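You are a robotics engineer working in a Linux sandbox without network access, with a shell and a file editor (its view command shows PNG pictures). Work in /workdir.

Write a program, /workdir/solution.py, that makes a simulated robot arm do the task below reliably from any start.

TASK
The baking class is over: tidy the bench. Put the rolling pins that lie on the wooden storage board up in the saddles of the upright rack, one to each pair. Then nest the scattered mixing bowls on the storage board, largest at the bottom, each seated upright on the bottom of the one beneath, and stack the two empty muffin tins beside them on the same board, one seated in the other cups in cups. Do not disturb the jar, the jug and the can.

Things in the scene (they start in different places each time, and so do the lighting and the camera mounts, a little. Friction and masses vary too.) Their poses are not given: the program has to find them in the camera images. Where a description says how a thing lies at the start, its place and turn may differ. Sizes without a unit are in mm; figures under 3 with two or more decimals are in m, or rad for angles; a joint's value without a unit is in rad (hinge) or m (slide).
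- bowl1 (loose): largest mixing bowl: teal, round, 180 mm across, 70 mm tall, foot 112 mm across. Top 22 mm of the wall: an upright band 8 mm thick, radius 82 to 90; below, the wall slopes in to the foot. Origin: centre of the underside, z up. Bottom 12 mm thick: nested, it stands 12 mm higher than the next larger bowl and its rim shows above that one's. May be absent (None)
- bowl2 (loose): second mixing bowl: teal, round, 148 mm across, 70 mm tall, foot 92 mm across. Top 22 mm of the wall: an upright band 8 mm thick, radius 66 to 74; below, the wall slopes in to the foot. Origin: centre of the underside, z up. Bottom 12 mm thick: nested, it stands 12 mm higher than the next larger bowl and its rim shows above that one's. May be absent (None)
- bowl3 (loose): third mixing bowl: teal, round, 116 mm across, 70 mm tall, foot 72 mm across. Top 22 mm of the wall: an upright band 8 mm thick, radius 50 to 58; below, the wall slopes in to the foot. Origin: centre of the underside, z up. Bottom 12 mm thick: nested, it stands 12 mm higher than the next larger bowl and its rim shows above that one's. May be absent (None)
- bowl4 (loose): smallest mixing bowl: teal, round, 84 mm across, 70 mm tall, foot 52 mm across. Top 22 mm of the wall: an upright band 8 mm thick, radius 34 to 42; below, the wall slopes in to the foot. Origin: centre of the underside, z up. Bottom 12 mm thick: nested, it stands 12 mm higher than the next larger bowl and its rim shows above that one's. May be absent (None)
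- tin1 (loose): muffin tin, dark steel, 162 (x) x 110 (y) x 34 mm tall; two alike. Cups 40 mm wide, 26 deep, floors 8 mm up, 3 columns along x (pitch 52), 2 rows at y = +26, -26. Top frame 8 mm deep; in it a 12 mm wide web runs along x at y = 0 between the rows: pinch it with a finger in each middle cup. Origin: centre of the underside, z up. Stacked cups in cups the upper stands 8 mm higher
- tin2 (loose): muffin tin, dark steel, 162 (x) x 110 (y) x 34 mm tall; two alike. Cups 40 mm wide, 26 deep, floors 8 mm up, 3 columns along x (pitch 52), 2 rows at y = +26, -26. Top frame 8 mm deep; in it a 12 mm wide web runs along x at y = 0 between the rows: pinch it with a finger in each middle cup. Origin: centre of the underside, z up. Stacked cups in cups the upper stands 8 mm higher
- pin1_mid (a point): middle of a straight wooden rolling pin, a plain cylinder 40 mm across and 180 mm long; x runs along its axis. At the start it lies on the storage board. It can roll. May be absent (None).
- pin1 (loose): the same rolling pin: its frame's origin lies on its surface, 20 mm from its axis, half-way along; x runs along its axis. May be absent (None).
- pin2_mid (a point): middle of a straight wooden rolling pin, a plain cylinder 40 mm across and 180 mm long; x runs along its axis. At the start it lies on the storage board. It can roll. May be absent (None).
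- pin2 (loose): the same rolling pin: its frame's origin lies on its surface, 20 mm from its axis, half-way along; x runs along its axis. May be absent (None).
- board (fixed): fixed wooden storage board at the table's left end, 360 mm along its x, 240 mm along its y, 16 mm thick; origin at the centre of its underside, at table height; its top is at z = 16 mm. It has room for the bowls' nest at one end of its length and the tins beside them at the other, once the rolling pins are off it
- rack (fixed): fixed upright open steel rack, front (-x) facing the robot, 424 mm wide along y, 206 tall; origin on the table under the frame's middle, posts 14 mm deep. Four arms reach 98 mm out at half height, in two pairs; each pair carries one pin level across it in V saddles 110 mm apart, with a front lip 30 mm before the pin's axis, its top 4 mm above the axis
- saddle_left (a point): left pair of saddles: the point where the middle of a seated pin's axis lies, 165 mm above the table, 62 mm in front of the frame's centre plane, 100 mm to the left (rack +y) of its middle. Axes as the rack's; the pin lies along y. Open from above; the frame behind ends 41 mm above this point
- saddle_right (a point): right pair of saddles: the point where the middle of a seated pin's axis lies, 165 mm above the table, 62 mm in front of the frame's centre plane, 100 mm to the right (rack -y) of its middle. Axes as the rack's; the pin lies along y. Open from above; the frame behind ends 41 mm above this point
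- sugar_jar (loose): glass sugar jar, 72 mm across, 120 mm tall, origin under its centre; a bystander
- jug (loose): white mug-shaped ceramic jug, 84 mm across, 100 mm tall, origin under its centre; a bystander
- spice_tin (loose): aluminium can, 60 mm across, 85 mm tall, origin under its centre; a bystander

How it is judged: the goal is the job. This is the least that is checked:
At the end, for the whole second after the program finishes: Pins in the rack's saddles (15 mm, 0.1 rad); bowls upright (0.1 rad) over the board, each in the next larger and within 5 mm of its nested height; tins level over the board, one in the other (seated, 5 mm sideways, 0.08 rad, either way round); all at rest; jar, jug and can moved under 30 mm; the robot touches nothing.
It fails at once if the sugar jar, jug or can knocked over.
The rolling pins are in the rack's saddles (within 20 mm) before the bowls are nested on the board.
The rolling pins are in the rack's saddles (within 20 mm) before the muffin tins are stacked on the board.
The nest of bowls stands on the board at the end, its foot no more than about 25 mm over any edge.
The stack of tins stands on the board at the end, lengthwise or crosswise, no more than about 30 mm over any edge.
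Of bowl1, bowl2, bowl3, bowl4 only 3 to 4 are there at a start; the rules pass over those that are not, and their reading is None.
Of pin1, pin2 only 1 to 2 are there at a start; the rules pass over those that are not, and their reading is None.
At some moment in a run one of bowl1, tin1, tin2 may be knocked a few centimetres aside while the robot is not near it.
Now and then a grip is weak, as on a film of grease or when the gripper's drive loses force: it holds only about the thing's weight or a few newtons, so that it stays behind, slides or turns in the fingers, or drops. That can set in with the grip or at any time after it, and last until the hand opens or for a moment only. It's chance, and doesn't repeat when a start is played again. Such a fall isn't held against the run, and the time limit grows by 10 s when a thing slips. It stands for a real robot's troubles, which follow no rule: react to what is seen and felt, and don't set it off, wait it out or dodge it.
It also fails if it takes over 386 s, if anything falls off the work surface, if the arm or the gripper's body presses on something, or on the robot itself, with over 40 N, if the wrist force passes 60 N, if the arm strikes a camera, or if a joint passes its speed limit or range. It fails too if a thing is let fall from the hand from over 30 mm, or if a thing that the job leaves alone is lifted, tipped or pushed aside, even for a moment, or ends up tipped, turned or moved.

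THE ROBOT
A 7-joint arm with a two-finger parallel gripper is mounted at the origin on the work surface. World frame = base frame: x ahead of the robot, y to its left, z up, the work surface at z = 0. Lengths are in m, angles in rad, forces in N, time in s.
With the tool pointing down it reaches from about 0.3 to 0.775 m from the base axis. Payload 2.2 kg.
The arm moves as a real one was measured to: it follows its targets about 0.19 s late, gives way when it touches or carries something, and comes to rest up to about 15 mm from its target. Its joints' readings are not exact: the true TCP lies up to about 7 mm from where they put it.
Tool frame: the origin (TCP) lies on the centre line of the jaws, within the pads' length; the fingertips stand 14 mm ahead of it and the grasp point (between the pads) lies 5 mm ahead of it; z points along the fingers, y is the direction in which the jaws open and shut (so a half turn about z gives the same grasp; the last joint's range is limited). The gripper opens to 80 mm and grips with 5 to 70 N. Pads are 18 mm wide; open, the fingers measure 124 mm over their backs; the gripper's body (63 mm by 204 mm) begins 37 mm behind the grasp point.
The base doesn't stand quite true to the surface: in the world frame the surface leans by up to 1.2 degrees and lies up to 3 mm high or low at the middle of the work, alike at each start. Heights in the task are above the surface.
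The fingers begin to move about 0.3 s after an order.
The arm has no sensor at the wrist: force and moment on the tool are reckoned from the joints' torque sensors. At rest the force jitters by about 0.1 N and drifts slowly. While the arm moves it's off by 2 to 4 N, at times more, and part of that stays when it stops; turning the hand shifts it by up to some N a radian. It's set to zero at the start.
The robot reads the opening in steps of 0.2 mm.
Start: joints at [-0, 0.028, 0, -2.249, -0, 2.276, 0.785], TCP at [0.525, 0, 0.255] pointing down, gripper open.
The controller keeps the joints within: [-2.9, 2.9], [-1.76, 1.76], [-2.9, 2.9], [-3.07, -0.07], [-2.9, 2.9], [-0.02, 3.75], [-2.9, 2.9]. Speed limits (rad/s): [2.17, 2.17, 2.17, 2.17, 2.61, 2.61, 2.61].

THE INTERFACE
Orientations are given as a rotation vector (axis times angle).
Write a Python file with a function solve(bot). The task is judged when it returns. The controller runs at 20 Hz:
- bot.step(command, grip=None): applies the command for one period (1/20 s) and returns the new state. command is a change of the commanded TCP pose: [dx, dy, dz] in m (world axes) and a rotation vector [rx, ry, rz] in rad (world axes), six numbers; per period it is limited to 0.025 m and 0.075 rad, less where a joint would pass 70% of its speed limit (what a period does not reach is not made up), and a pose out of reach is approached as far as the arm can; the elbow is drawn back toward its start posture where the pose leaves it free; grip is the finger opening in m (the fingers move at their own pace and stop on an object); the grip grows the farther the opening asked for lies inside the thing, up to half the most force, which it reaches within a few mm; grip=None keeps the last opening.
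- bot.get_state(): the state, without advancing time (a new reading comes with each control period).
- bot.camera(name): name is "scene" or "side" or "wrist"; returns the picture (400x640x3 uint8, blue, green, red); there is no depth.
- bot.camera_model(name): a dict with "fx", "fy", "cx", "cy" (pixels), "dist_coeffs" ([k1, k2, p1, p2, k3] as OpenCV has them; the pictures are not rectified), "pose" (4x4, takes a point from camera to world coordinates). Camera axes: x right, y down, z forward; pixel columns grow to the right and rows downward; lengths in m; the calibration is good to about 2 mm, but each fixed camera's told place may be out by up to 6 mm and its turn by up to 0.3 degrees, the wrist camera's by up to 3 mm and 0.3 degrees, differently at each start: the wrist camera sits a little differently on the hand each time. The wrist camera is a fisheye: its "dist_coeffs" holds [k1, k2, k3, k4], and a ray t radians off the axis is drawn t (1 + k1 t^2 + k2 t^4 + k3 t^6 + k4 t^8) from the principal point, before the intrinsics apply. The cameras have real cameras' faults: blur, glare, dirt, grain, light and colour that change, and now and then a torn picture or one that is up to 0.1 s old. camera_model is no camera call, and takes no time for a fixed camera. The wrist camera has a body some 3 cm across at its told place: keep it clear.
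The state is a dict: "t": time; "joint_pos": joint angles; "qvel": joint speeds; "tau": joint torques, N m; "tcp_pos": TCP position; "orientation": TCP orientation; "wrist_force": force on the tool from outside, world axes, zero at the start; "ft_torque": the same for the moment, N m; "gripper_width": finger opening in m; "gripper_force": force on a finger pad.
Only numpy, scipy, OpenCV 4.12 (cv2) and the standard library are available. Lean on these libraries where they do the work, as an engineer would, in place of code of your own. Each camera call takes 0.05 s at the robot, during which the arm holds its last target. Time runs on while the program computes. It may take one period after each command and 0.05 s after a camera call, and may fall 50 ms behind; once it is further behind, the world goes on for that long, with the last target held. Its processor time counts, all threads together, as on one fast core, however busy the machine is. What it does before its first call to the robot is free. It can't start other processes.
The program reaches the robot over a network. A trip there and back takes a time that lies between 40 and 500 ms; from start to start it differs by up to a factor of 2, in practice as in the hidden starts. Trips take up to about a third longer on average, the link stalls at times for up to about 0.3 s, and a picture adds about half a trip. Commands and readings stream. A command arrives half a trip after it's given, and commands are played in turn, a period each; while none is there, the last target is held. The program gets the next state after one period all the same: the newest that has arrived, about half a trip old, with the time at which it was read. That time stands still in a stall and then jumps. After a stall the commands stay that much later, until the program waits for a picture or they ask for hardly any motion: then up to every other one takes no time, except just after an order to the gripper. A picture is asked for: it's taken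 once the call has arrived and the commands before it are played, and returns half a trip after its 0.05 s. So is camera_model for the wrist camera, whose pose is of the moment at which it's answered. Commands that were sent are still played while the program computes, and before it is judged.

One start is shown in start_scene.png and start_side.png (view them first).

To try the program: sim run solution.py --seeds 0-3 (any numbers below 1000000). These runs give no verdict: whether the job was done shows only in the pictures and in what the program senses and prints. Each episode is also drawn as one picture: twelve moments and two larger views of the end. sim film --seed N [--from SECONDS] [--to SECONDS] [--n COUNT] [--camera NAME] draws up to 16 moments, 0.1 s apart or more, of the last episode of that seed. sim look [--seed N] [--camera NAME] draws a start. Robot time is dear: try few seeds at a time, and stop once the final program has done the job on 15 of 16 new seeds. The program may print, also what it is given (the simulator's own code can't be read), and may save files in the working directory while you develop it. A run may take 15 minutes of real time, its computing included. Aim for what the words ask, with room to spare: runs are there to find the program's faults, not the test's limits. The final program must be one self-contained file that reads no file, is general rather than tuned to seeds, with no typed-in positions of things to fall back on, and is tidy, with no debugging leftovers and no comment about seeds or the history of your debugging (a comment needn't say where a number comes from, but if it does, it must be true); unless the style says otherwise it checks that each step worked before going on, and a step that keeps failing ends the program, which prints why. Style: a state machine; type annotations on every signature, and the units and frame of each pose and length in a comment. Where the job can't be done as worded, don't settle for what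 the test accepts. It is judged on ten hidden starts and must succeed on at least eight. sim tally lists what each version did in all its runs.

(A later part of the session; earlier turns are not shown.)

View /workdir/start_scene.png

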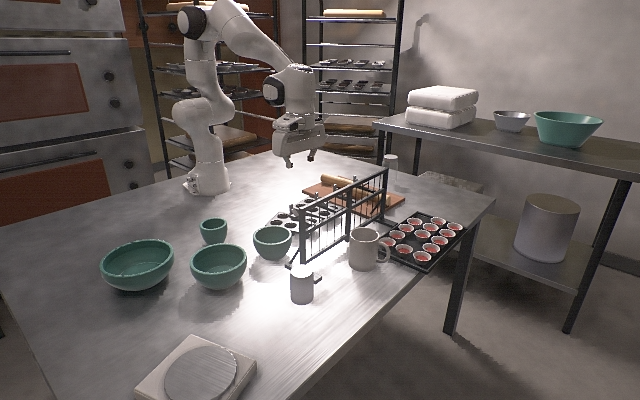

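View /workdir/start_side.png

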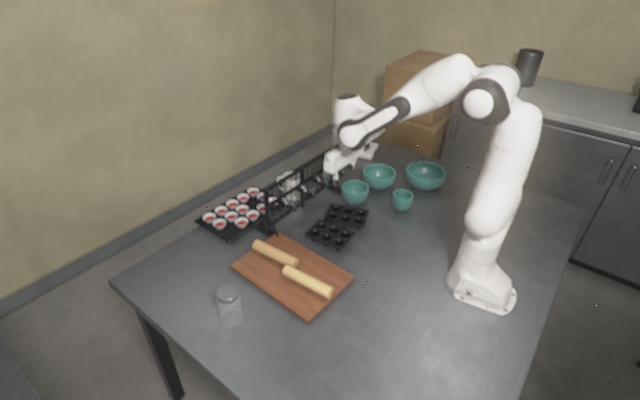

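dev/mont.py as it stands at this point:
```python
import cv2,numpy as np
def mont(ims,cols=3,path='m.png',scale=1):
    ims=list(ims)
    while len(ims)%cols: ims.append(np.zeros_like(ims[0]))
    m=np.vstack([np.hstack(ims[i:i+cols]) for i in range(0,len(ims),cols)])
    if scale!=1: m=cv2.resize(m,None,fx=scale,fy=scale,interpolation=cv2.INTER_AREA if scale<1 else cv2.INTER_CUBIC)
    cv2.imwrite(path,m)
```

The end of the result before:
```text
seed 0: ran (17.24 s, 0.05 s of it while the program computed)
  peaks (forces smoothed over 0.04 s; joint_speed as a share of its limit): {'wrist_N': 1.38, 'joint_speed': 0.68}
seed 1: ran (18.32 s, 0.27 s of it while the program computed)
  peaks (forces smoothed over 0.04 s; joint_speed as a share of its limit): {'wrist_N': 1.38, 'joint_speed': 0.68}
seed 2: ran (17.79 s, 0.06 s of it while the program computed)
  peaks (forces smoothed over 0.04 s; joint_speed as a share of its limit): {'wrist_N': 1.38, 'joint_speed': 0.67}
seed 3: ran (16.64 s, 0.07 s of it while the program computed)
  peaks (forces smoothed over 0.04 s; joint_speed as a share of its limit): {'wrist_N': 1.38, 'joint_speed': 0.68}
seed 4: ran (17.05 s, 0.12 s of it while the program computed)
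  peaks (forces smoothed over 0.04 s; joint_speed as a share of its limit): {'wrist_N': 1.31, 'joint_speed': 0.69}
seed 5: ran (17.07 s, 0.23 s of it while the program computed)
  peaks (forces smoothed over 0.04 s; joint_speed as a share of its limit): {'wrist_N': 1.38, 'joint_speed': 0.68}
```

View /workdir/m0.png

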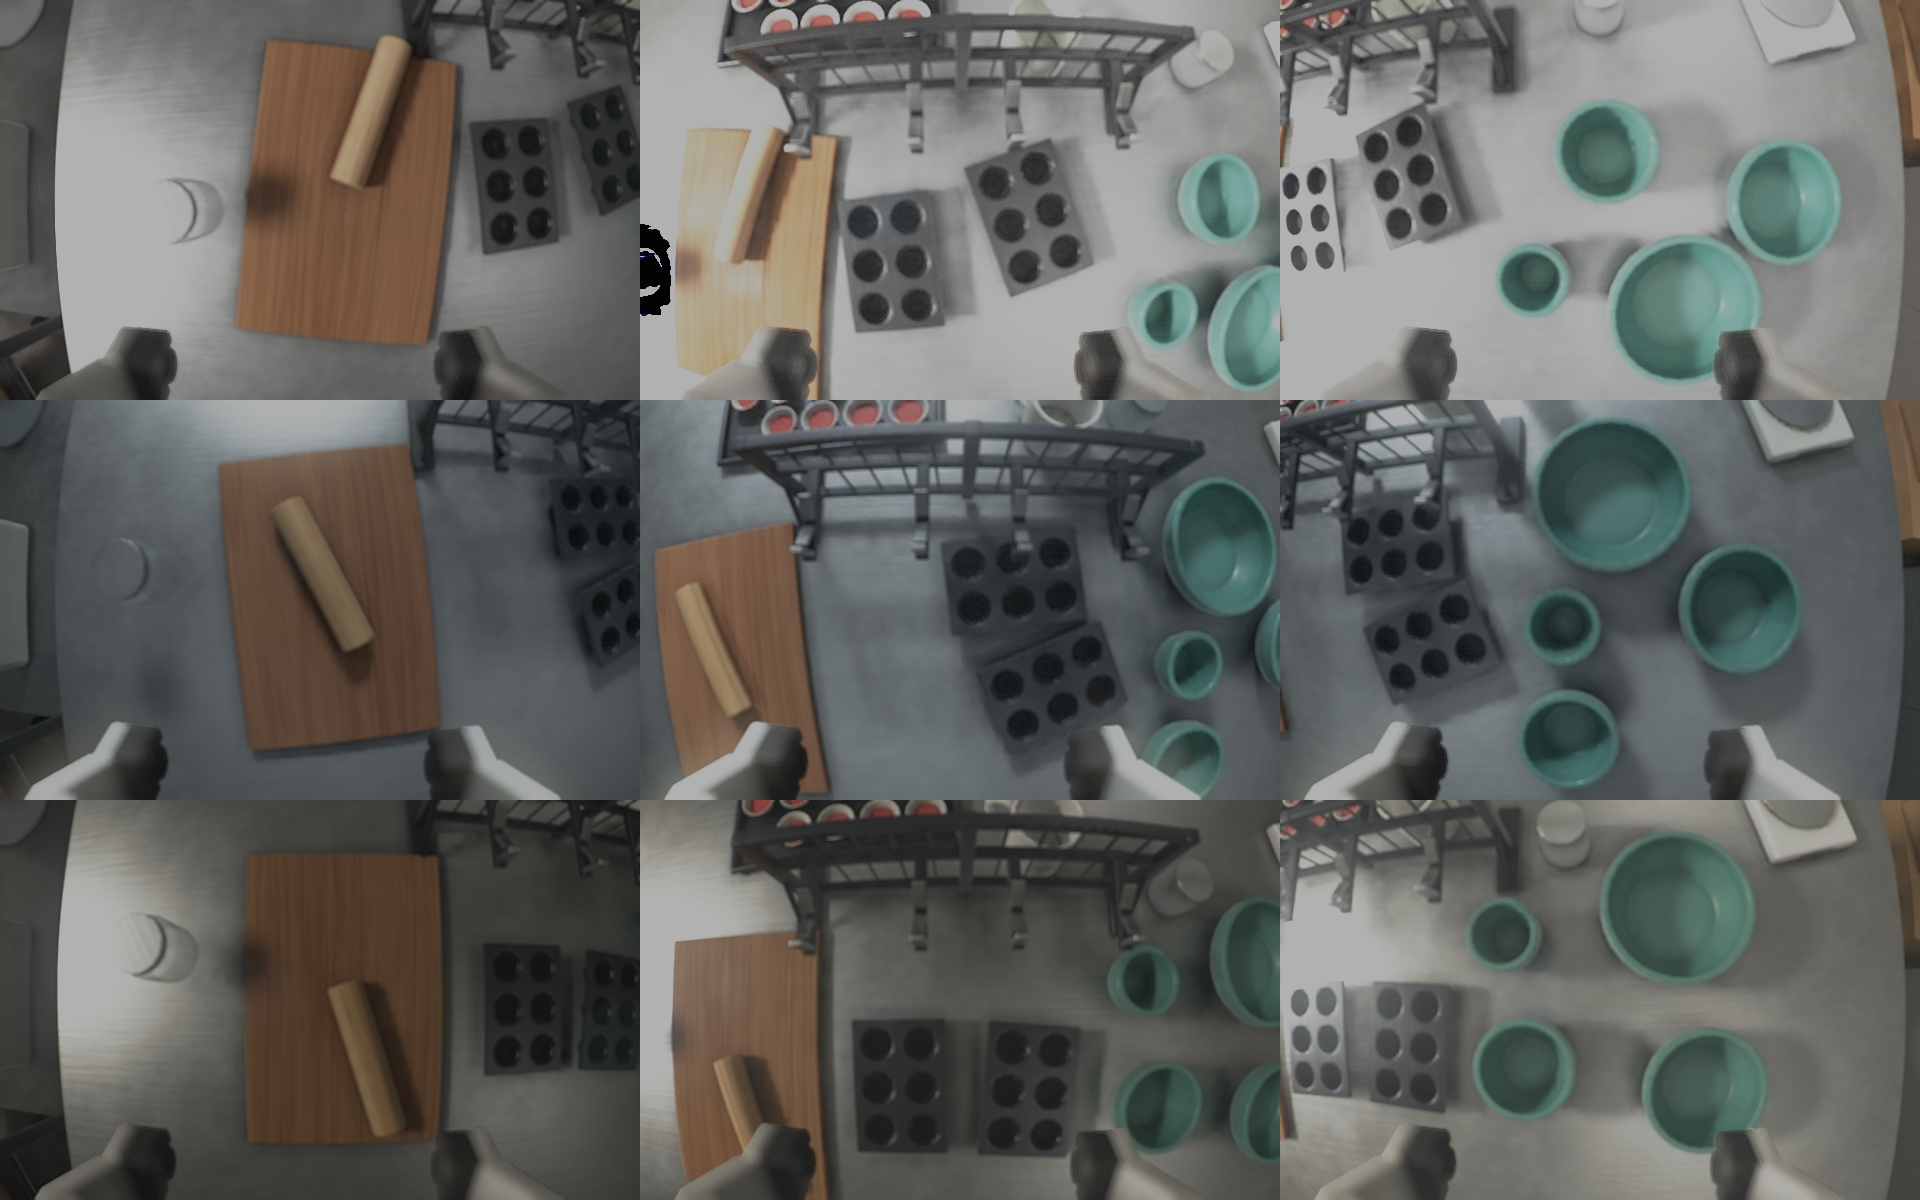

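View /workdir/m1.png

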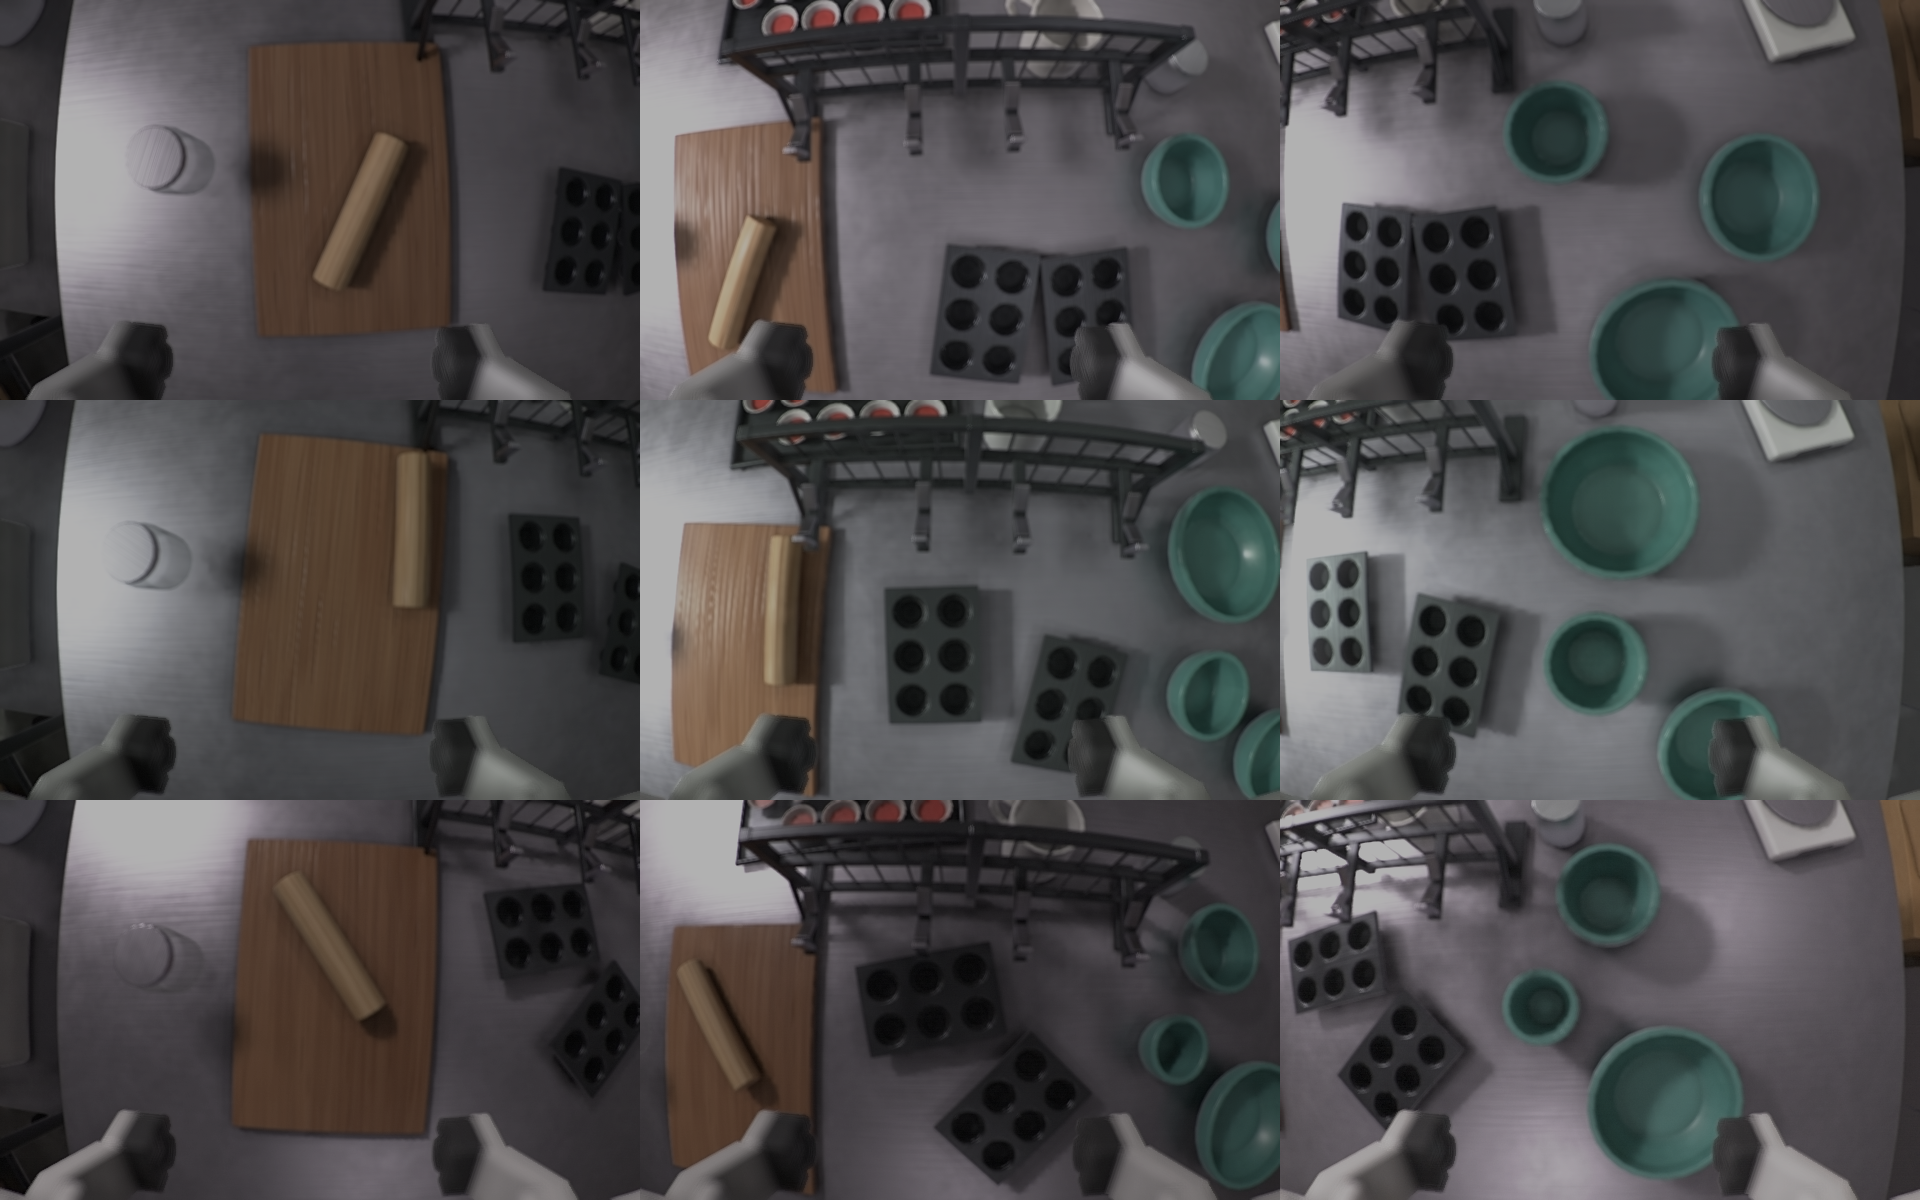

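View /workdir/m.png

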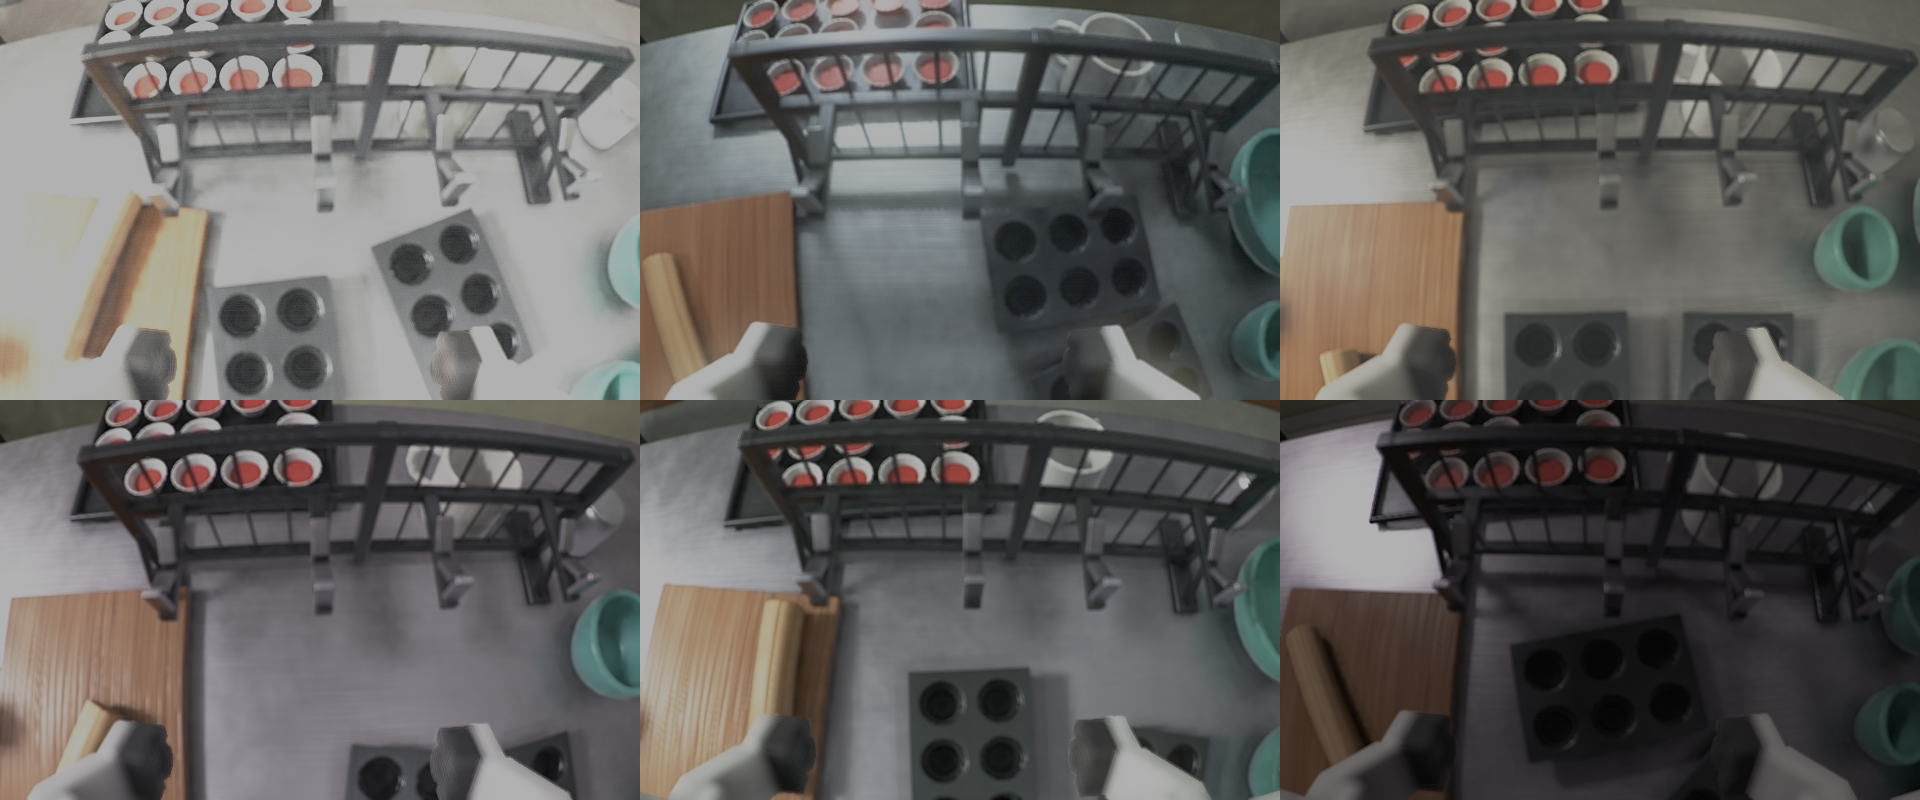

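```bash
cd /workdir; cat > dev/geo.py <<'E'
import numpy as np,cv2,pickle
from scipy.spatial.transform import Rotation as R
np.set_printoptions(precision=4,suppress=True,linewidth=200)
def proj(sh,P):
    m=sh['m'];T=m['pose'];p=(P-T[:3,3])@T[:3,:3];k=m['dist_coeffs']
    if sh['c']=='wrist':
        r=np.hypot(p[...,0],p[...,1]);t=np.arctan2(r,p[...,2]);s=t*(1+k[0]*t*t)/np.maximum(r,1e-9)
        x,y=p[...,0]*s,p[...,1]*s
    else:
        x,y=p[...,0]/p[...,2],p[...,1]/p[...,2];r2=x*x+y*y;f=1+k[0]*r2+k[1]*r2**2+k[4]*r2**3
        x,y=x*f+2*k[2]*x*y+k[3]*(r2+2*x*x),y*f+k[2]*(r2+2*y*y)+2*k[3]*x*y
    return np.stack([x*m['fx']+m['cx'],y*m['fy']+m['cy']],-1)
def plane(sh,o,u,v,nu,nv):
    P=np.array(o)+np.arange(nu)[None,:,None]*np.array(u)+np.arange(nv)[:,None,None]*np.array(v)
    return cv2.remap(sh['im'],proj(sh,P).astype(np.float32),None,cv2.INTER_CUBIC)
def gam(im):
    return (255*(im/np.percentile(im,98)).clip(0,1)**0.6).astype(np.uint8)
E
cat > dev/c.py <<'E'
from geo import *
from mont import mont
log,shots=pickle.load(open('data/sv_2.pkl','rb'))
for s in shots:
    st=s['s'];print(s['c'],s['tag'],(st['tcp_pos']-s['P'])*1000,(R.from_rotvec(st['orientation'])*R.from_rotvec(s['Q']).inv()).as_rotvec(),st['joint_pos'],st['wrist_force'])
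qv=np.array([l[2]['qvel'] for l in log]);print(np.abs(qv).max(0),np.abs(qv).argmax(0),len(qv))
ims=[]
for sd in (1,5):
  log,shots=pickle.load(open(f'data/sv_{sd}.pkl','rb'))
  w=[s for s in shots if s['c']=='wrist']
  for z,sh in((0.034,w[2]),(0.206,w[2])):
    im=gam(plane(sh,(0.85,0.45,z),(0,-.001,0),(-.001,0,0),800,550))
    for x in np.arange(0.3,0.86,.05): cv2.putText(im,f'{x:.2f}',(0,int((0.85-x)*1000)),0,.4,(0,255,255));im[min(549,int(round((0.85-x)*1000))),::4]=(0,255,255)
    for y in np.arange(-.3,0.45,.05): cv2.putText(im,f'{y:.2f}',(int((0.45-y)*1000),10),0,.4,(0,255,255));im[::4,int(round((0.45-y)*1000))]=(0,255,255)
    ims.append(im)
mont(ims,2)
E
python3 dev/c.py
```

View /workdir/m.png

```text
scene start [-0.0001  0.0008  0.0009] [ 0. -0.  0.] [-0.0001  0.0306  0.0001 -2.2504  0.      2.2761  0.7854] [-0.0867 -0.1962 -0.0212]
side start [ 0.0004 -0.0019 -0.0003] [-0.  0. -0.] [-0.0001  0.0306  0.0001 -2.2504 -0.      2.2761  0.7854] [ 0.0226 -0.1271 -0.0106]
wrist start [-0.0004 -0.0019  0.0008] [ 0. -0. -0.] [-0.0001  0.0306  0.0001 -2.2504  0.      2.2761  0.7854] [ 0.1667 -0.0358  0.0129]
wrist 0 [-1.4676  1.3296 -4.0151] [-0.0065  0.0063 -0.0088] [-0.3062 -0.2329 -0.26   -2.2128  0.1927  2.318   0.1155] [-0.1015 -0.6391  1.6047]
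scene 0 [-1.5048  1.2836 -3.8739] [-0.0069  0.0062 -0.0088] [-0.3107 -0.2329 -0.2559 -2.2128  0.1937  2.318   0.1147] [ 0.2934 -0.8211  1.9052]
side 0 [-1.503   1.2879 -3.8772] [-0.0069  0.0062 -0.0088] [-0.3107 -0.2329 -0.2559 -2.2128  0.1937  2.318   0.1147] [ 0.3764 -0.6929  2.0107]
wrist 1 [-5.2929 -0.7299 -3.5801] [0.0012 0.0185 0.0075] [-0.1229 -0.3573  0.2118 -2.3664  0.0616  2.4465  0.8314] [-1.1865 -0.1604  0.9926]
wrist 2 [-2.0149 -2.6099 -4.4753] [0.0092 0.0027 0.0125] [ 0.3161 -0.1189  0.4389 -2.0762 -0.271   2.2529  1.6761] [-0.3277 -1.023  -0.5166]
scene 2 [-2.0056 -2.5951 -4.6899] [0.0094 0.0033 0.0124] [ 0.3256 -0.118   0.4298 -2.0762 -0.2722  2.2527  1.677 ] [ 0.2511 -1.5048 -0.4492]
side 2 [-2.0066 -2.596  -4.6915] [0.0094 0.0033 0.0124] [ 0.3256 -0.118   0.4298 -2.0762 -0.2722  2.2527  1.677 ] [ 0.1668 -1.4264 -0.3804]
wrist 3 [-4.3271 -2.31   -3.869 ] [-0.0138  0.0136 -0.0061] [-0.1918 -0.1496  0.2339 -2.546  -1.1856  3.1251  2.0187] [ 0.2143 -0.2923 -0.5208]
wrist 4 [ 3.4648 11.1221 -6.2643] [-0.01    0.0216 -0.01  ] [ 0.315  -0.1473 -0.5138 -2.6473 -0.573   3.2534  1.1631] [-0.3555  0.1364  1.3939]
[1.2758 0.3224 1.4606 0.5908 1.1652 0.8168 1.3953] [222  19 221 173 188 178 217] 235
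```

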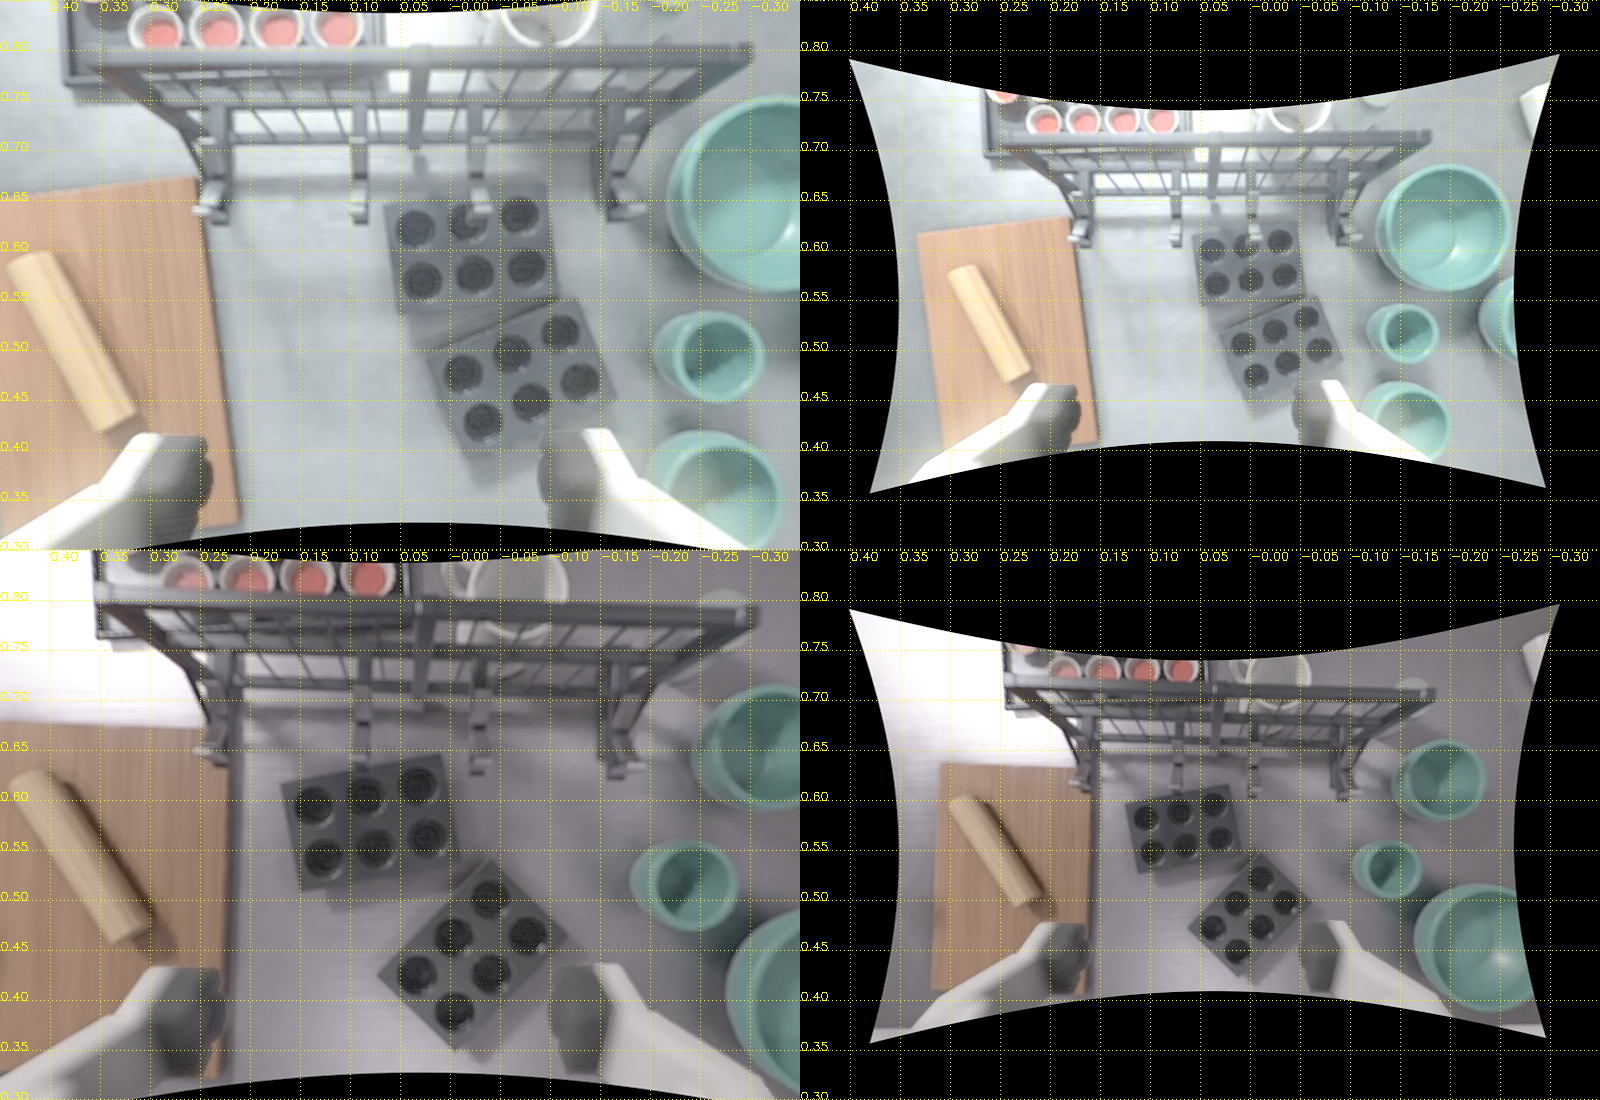

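```bash
cd /workdir; cat > dev/d.py <<'E'
from geo import *
from mont import mont
import glob
fs=sorted(glob.glob('data/survey*'))
ims=[]
def crop(im,x,y,w=213,h=160): return cv2.resize(gam(im[y:y+h,x:x+w]),(640,480),interpolation=cv2.INTER_CUBIC)
for f in fs:
    log,shots=pickle.load(open(f,'rb'))
    w=[s['im'] for s in shots if s['c']=='wrist']
    ims+=[crop(w[10],160 if f==fs[0] else 210,85 if f==fs[0] else 180),crop(w[8],260 if f==fs[0] else 240,0),crop(w[4],60,300,133,100)]
log,shots=pickle.load(open('data/sv_2.pkl','rb'));w=[s['im'] for s in shots if s['c']=='wrist']
ims+=[crop(w[5],300,70),crop(w[5],426,50),crop(w[4],300,70)]
mont(ims,3)
E
python3 dev/d.py
```

View /workdir/m.png

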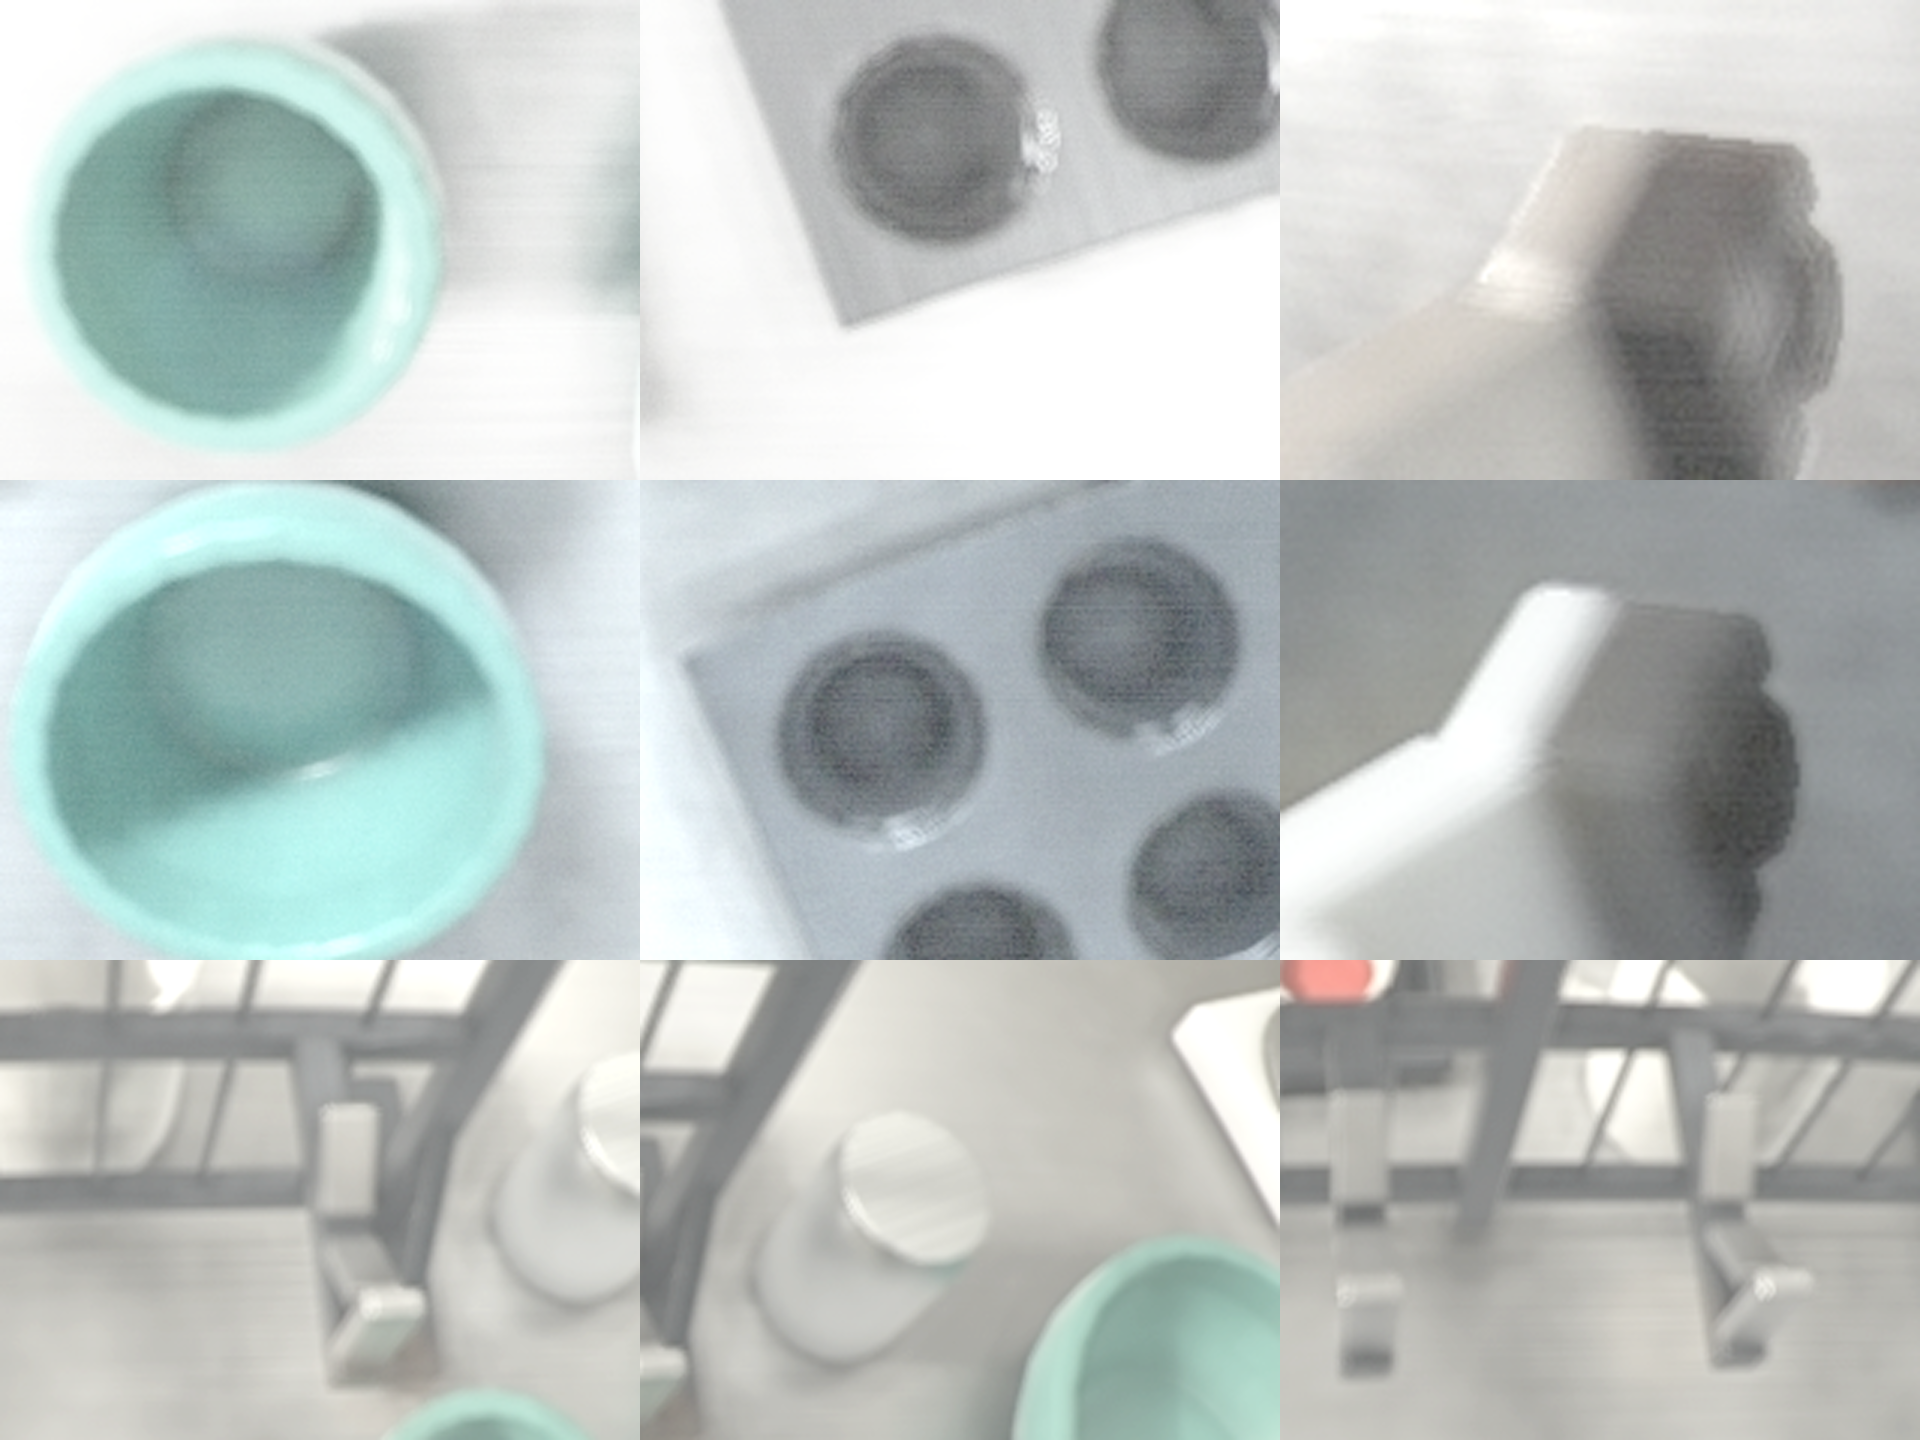

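```bash
cd /workdir; cat > dev/e.py <<'E'
from geo import *
from mont import mont
log,shots=pickle.load(open('data/sv_2.pkl','rb'));w=[s for s in shots if s['c']=='wrist']
def grid(im,u0,du,v0,dv,st=.02):
    h,w_=im.shape[:2]
    for k in range(-50,60):
        x=int(round((k*st-u0)/du))
        if 0<=x<w_: im[::4,x]=(0,0,255);cv2.putText(im,f'{k*st*1000:.0f}',(x,10),0,.33,(0,0,255))
        y=int(round((k*st-v0)/dv))
        if 0<=y<h: im[y,::4]=(0,0,255);cv2.putText(im,f'{k*st*1000:.0f}',(0,y),0,.33,(0,0,255))
    return im
ims=[]
s=.0006
for sh in (w[4],w[5]):
    ims.append(grid(gam(plane(sh,(0.706,0.30,0.24),(0,-s,0),(0,0,-s),900,450)),0.30,-s,0.24,-s))
ims.append(grid(gam(plane(w[2],(0.78,0.30,0.206),(0,-s,0),(-s,0,0),900,450)),0.30,-s,0.78,-s))
ims.append(grid(gam(plane(w[1],(0.82,0.10,0.0),(0,-s,0),(-s,0,0),900,450)),0.10,-s,0.82,-s))
s=.0005
ims.append(grid(gam(plane(w[1],(0.5,-0.124,0.22),(s,0,0),(0,0,-s),900,450)),0.5,s,0.22,-s))
ims.append(grid(gam(plane(w[1],(0.5,-0.014,0.22),(s,0,0),(0,0,-s),900,450)),0.5,s,0.22,-s))
mont(ims,2)
E
python3 dev/e.py
```

View /workdir/m.png

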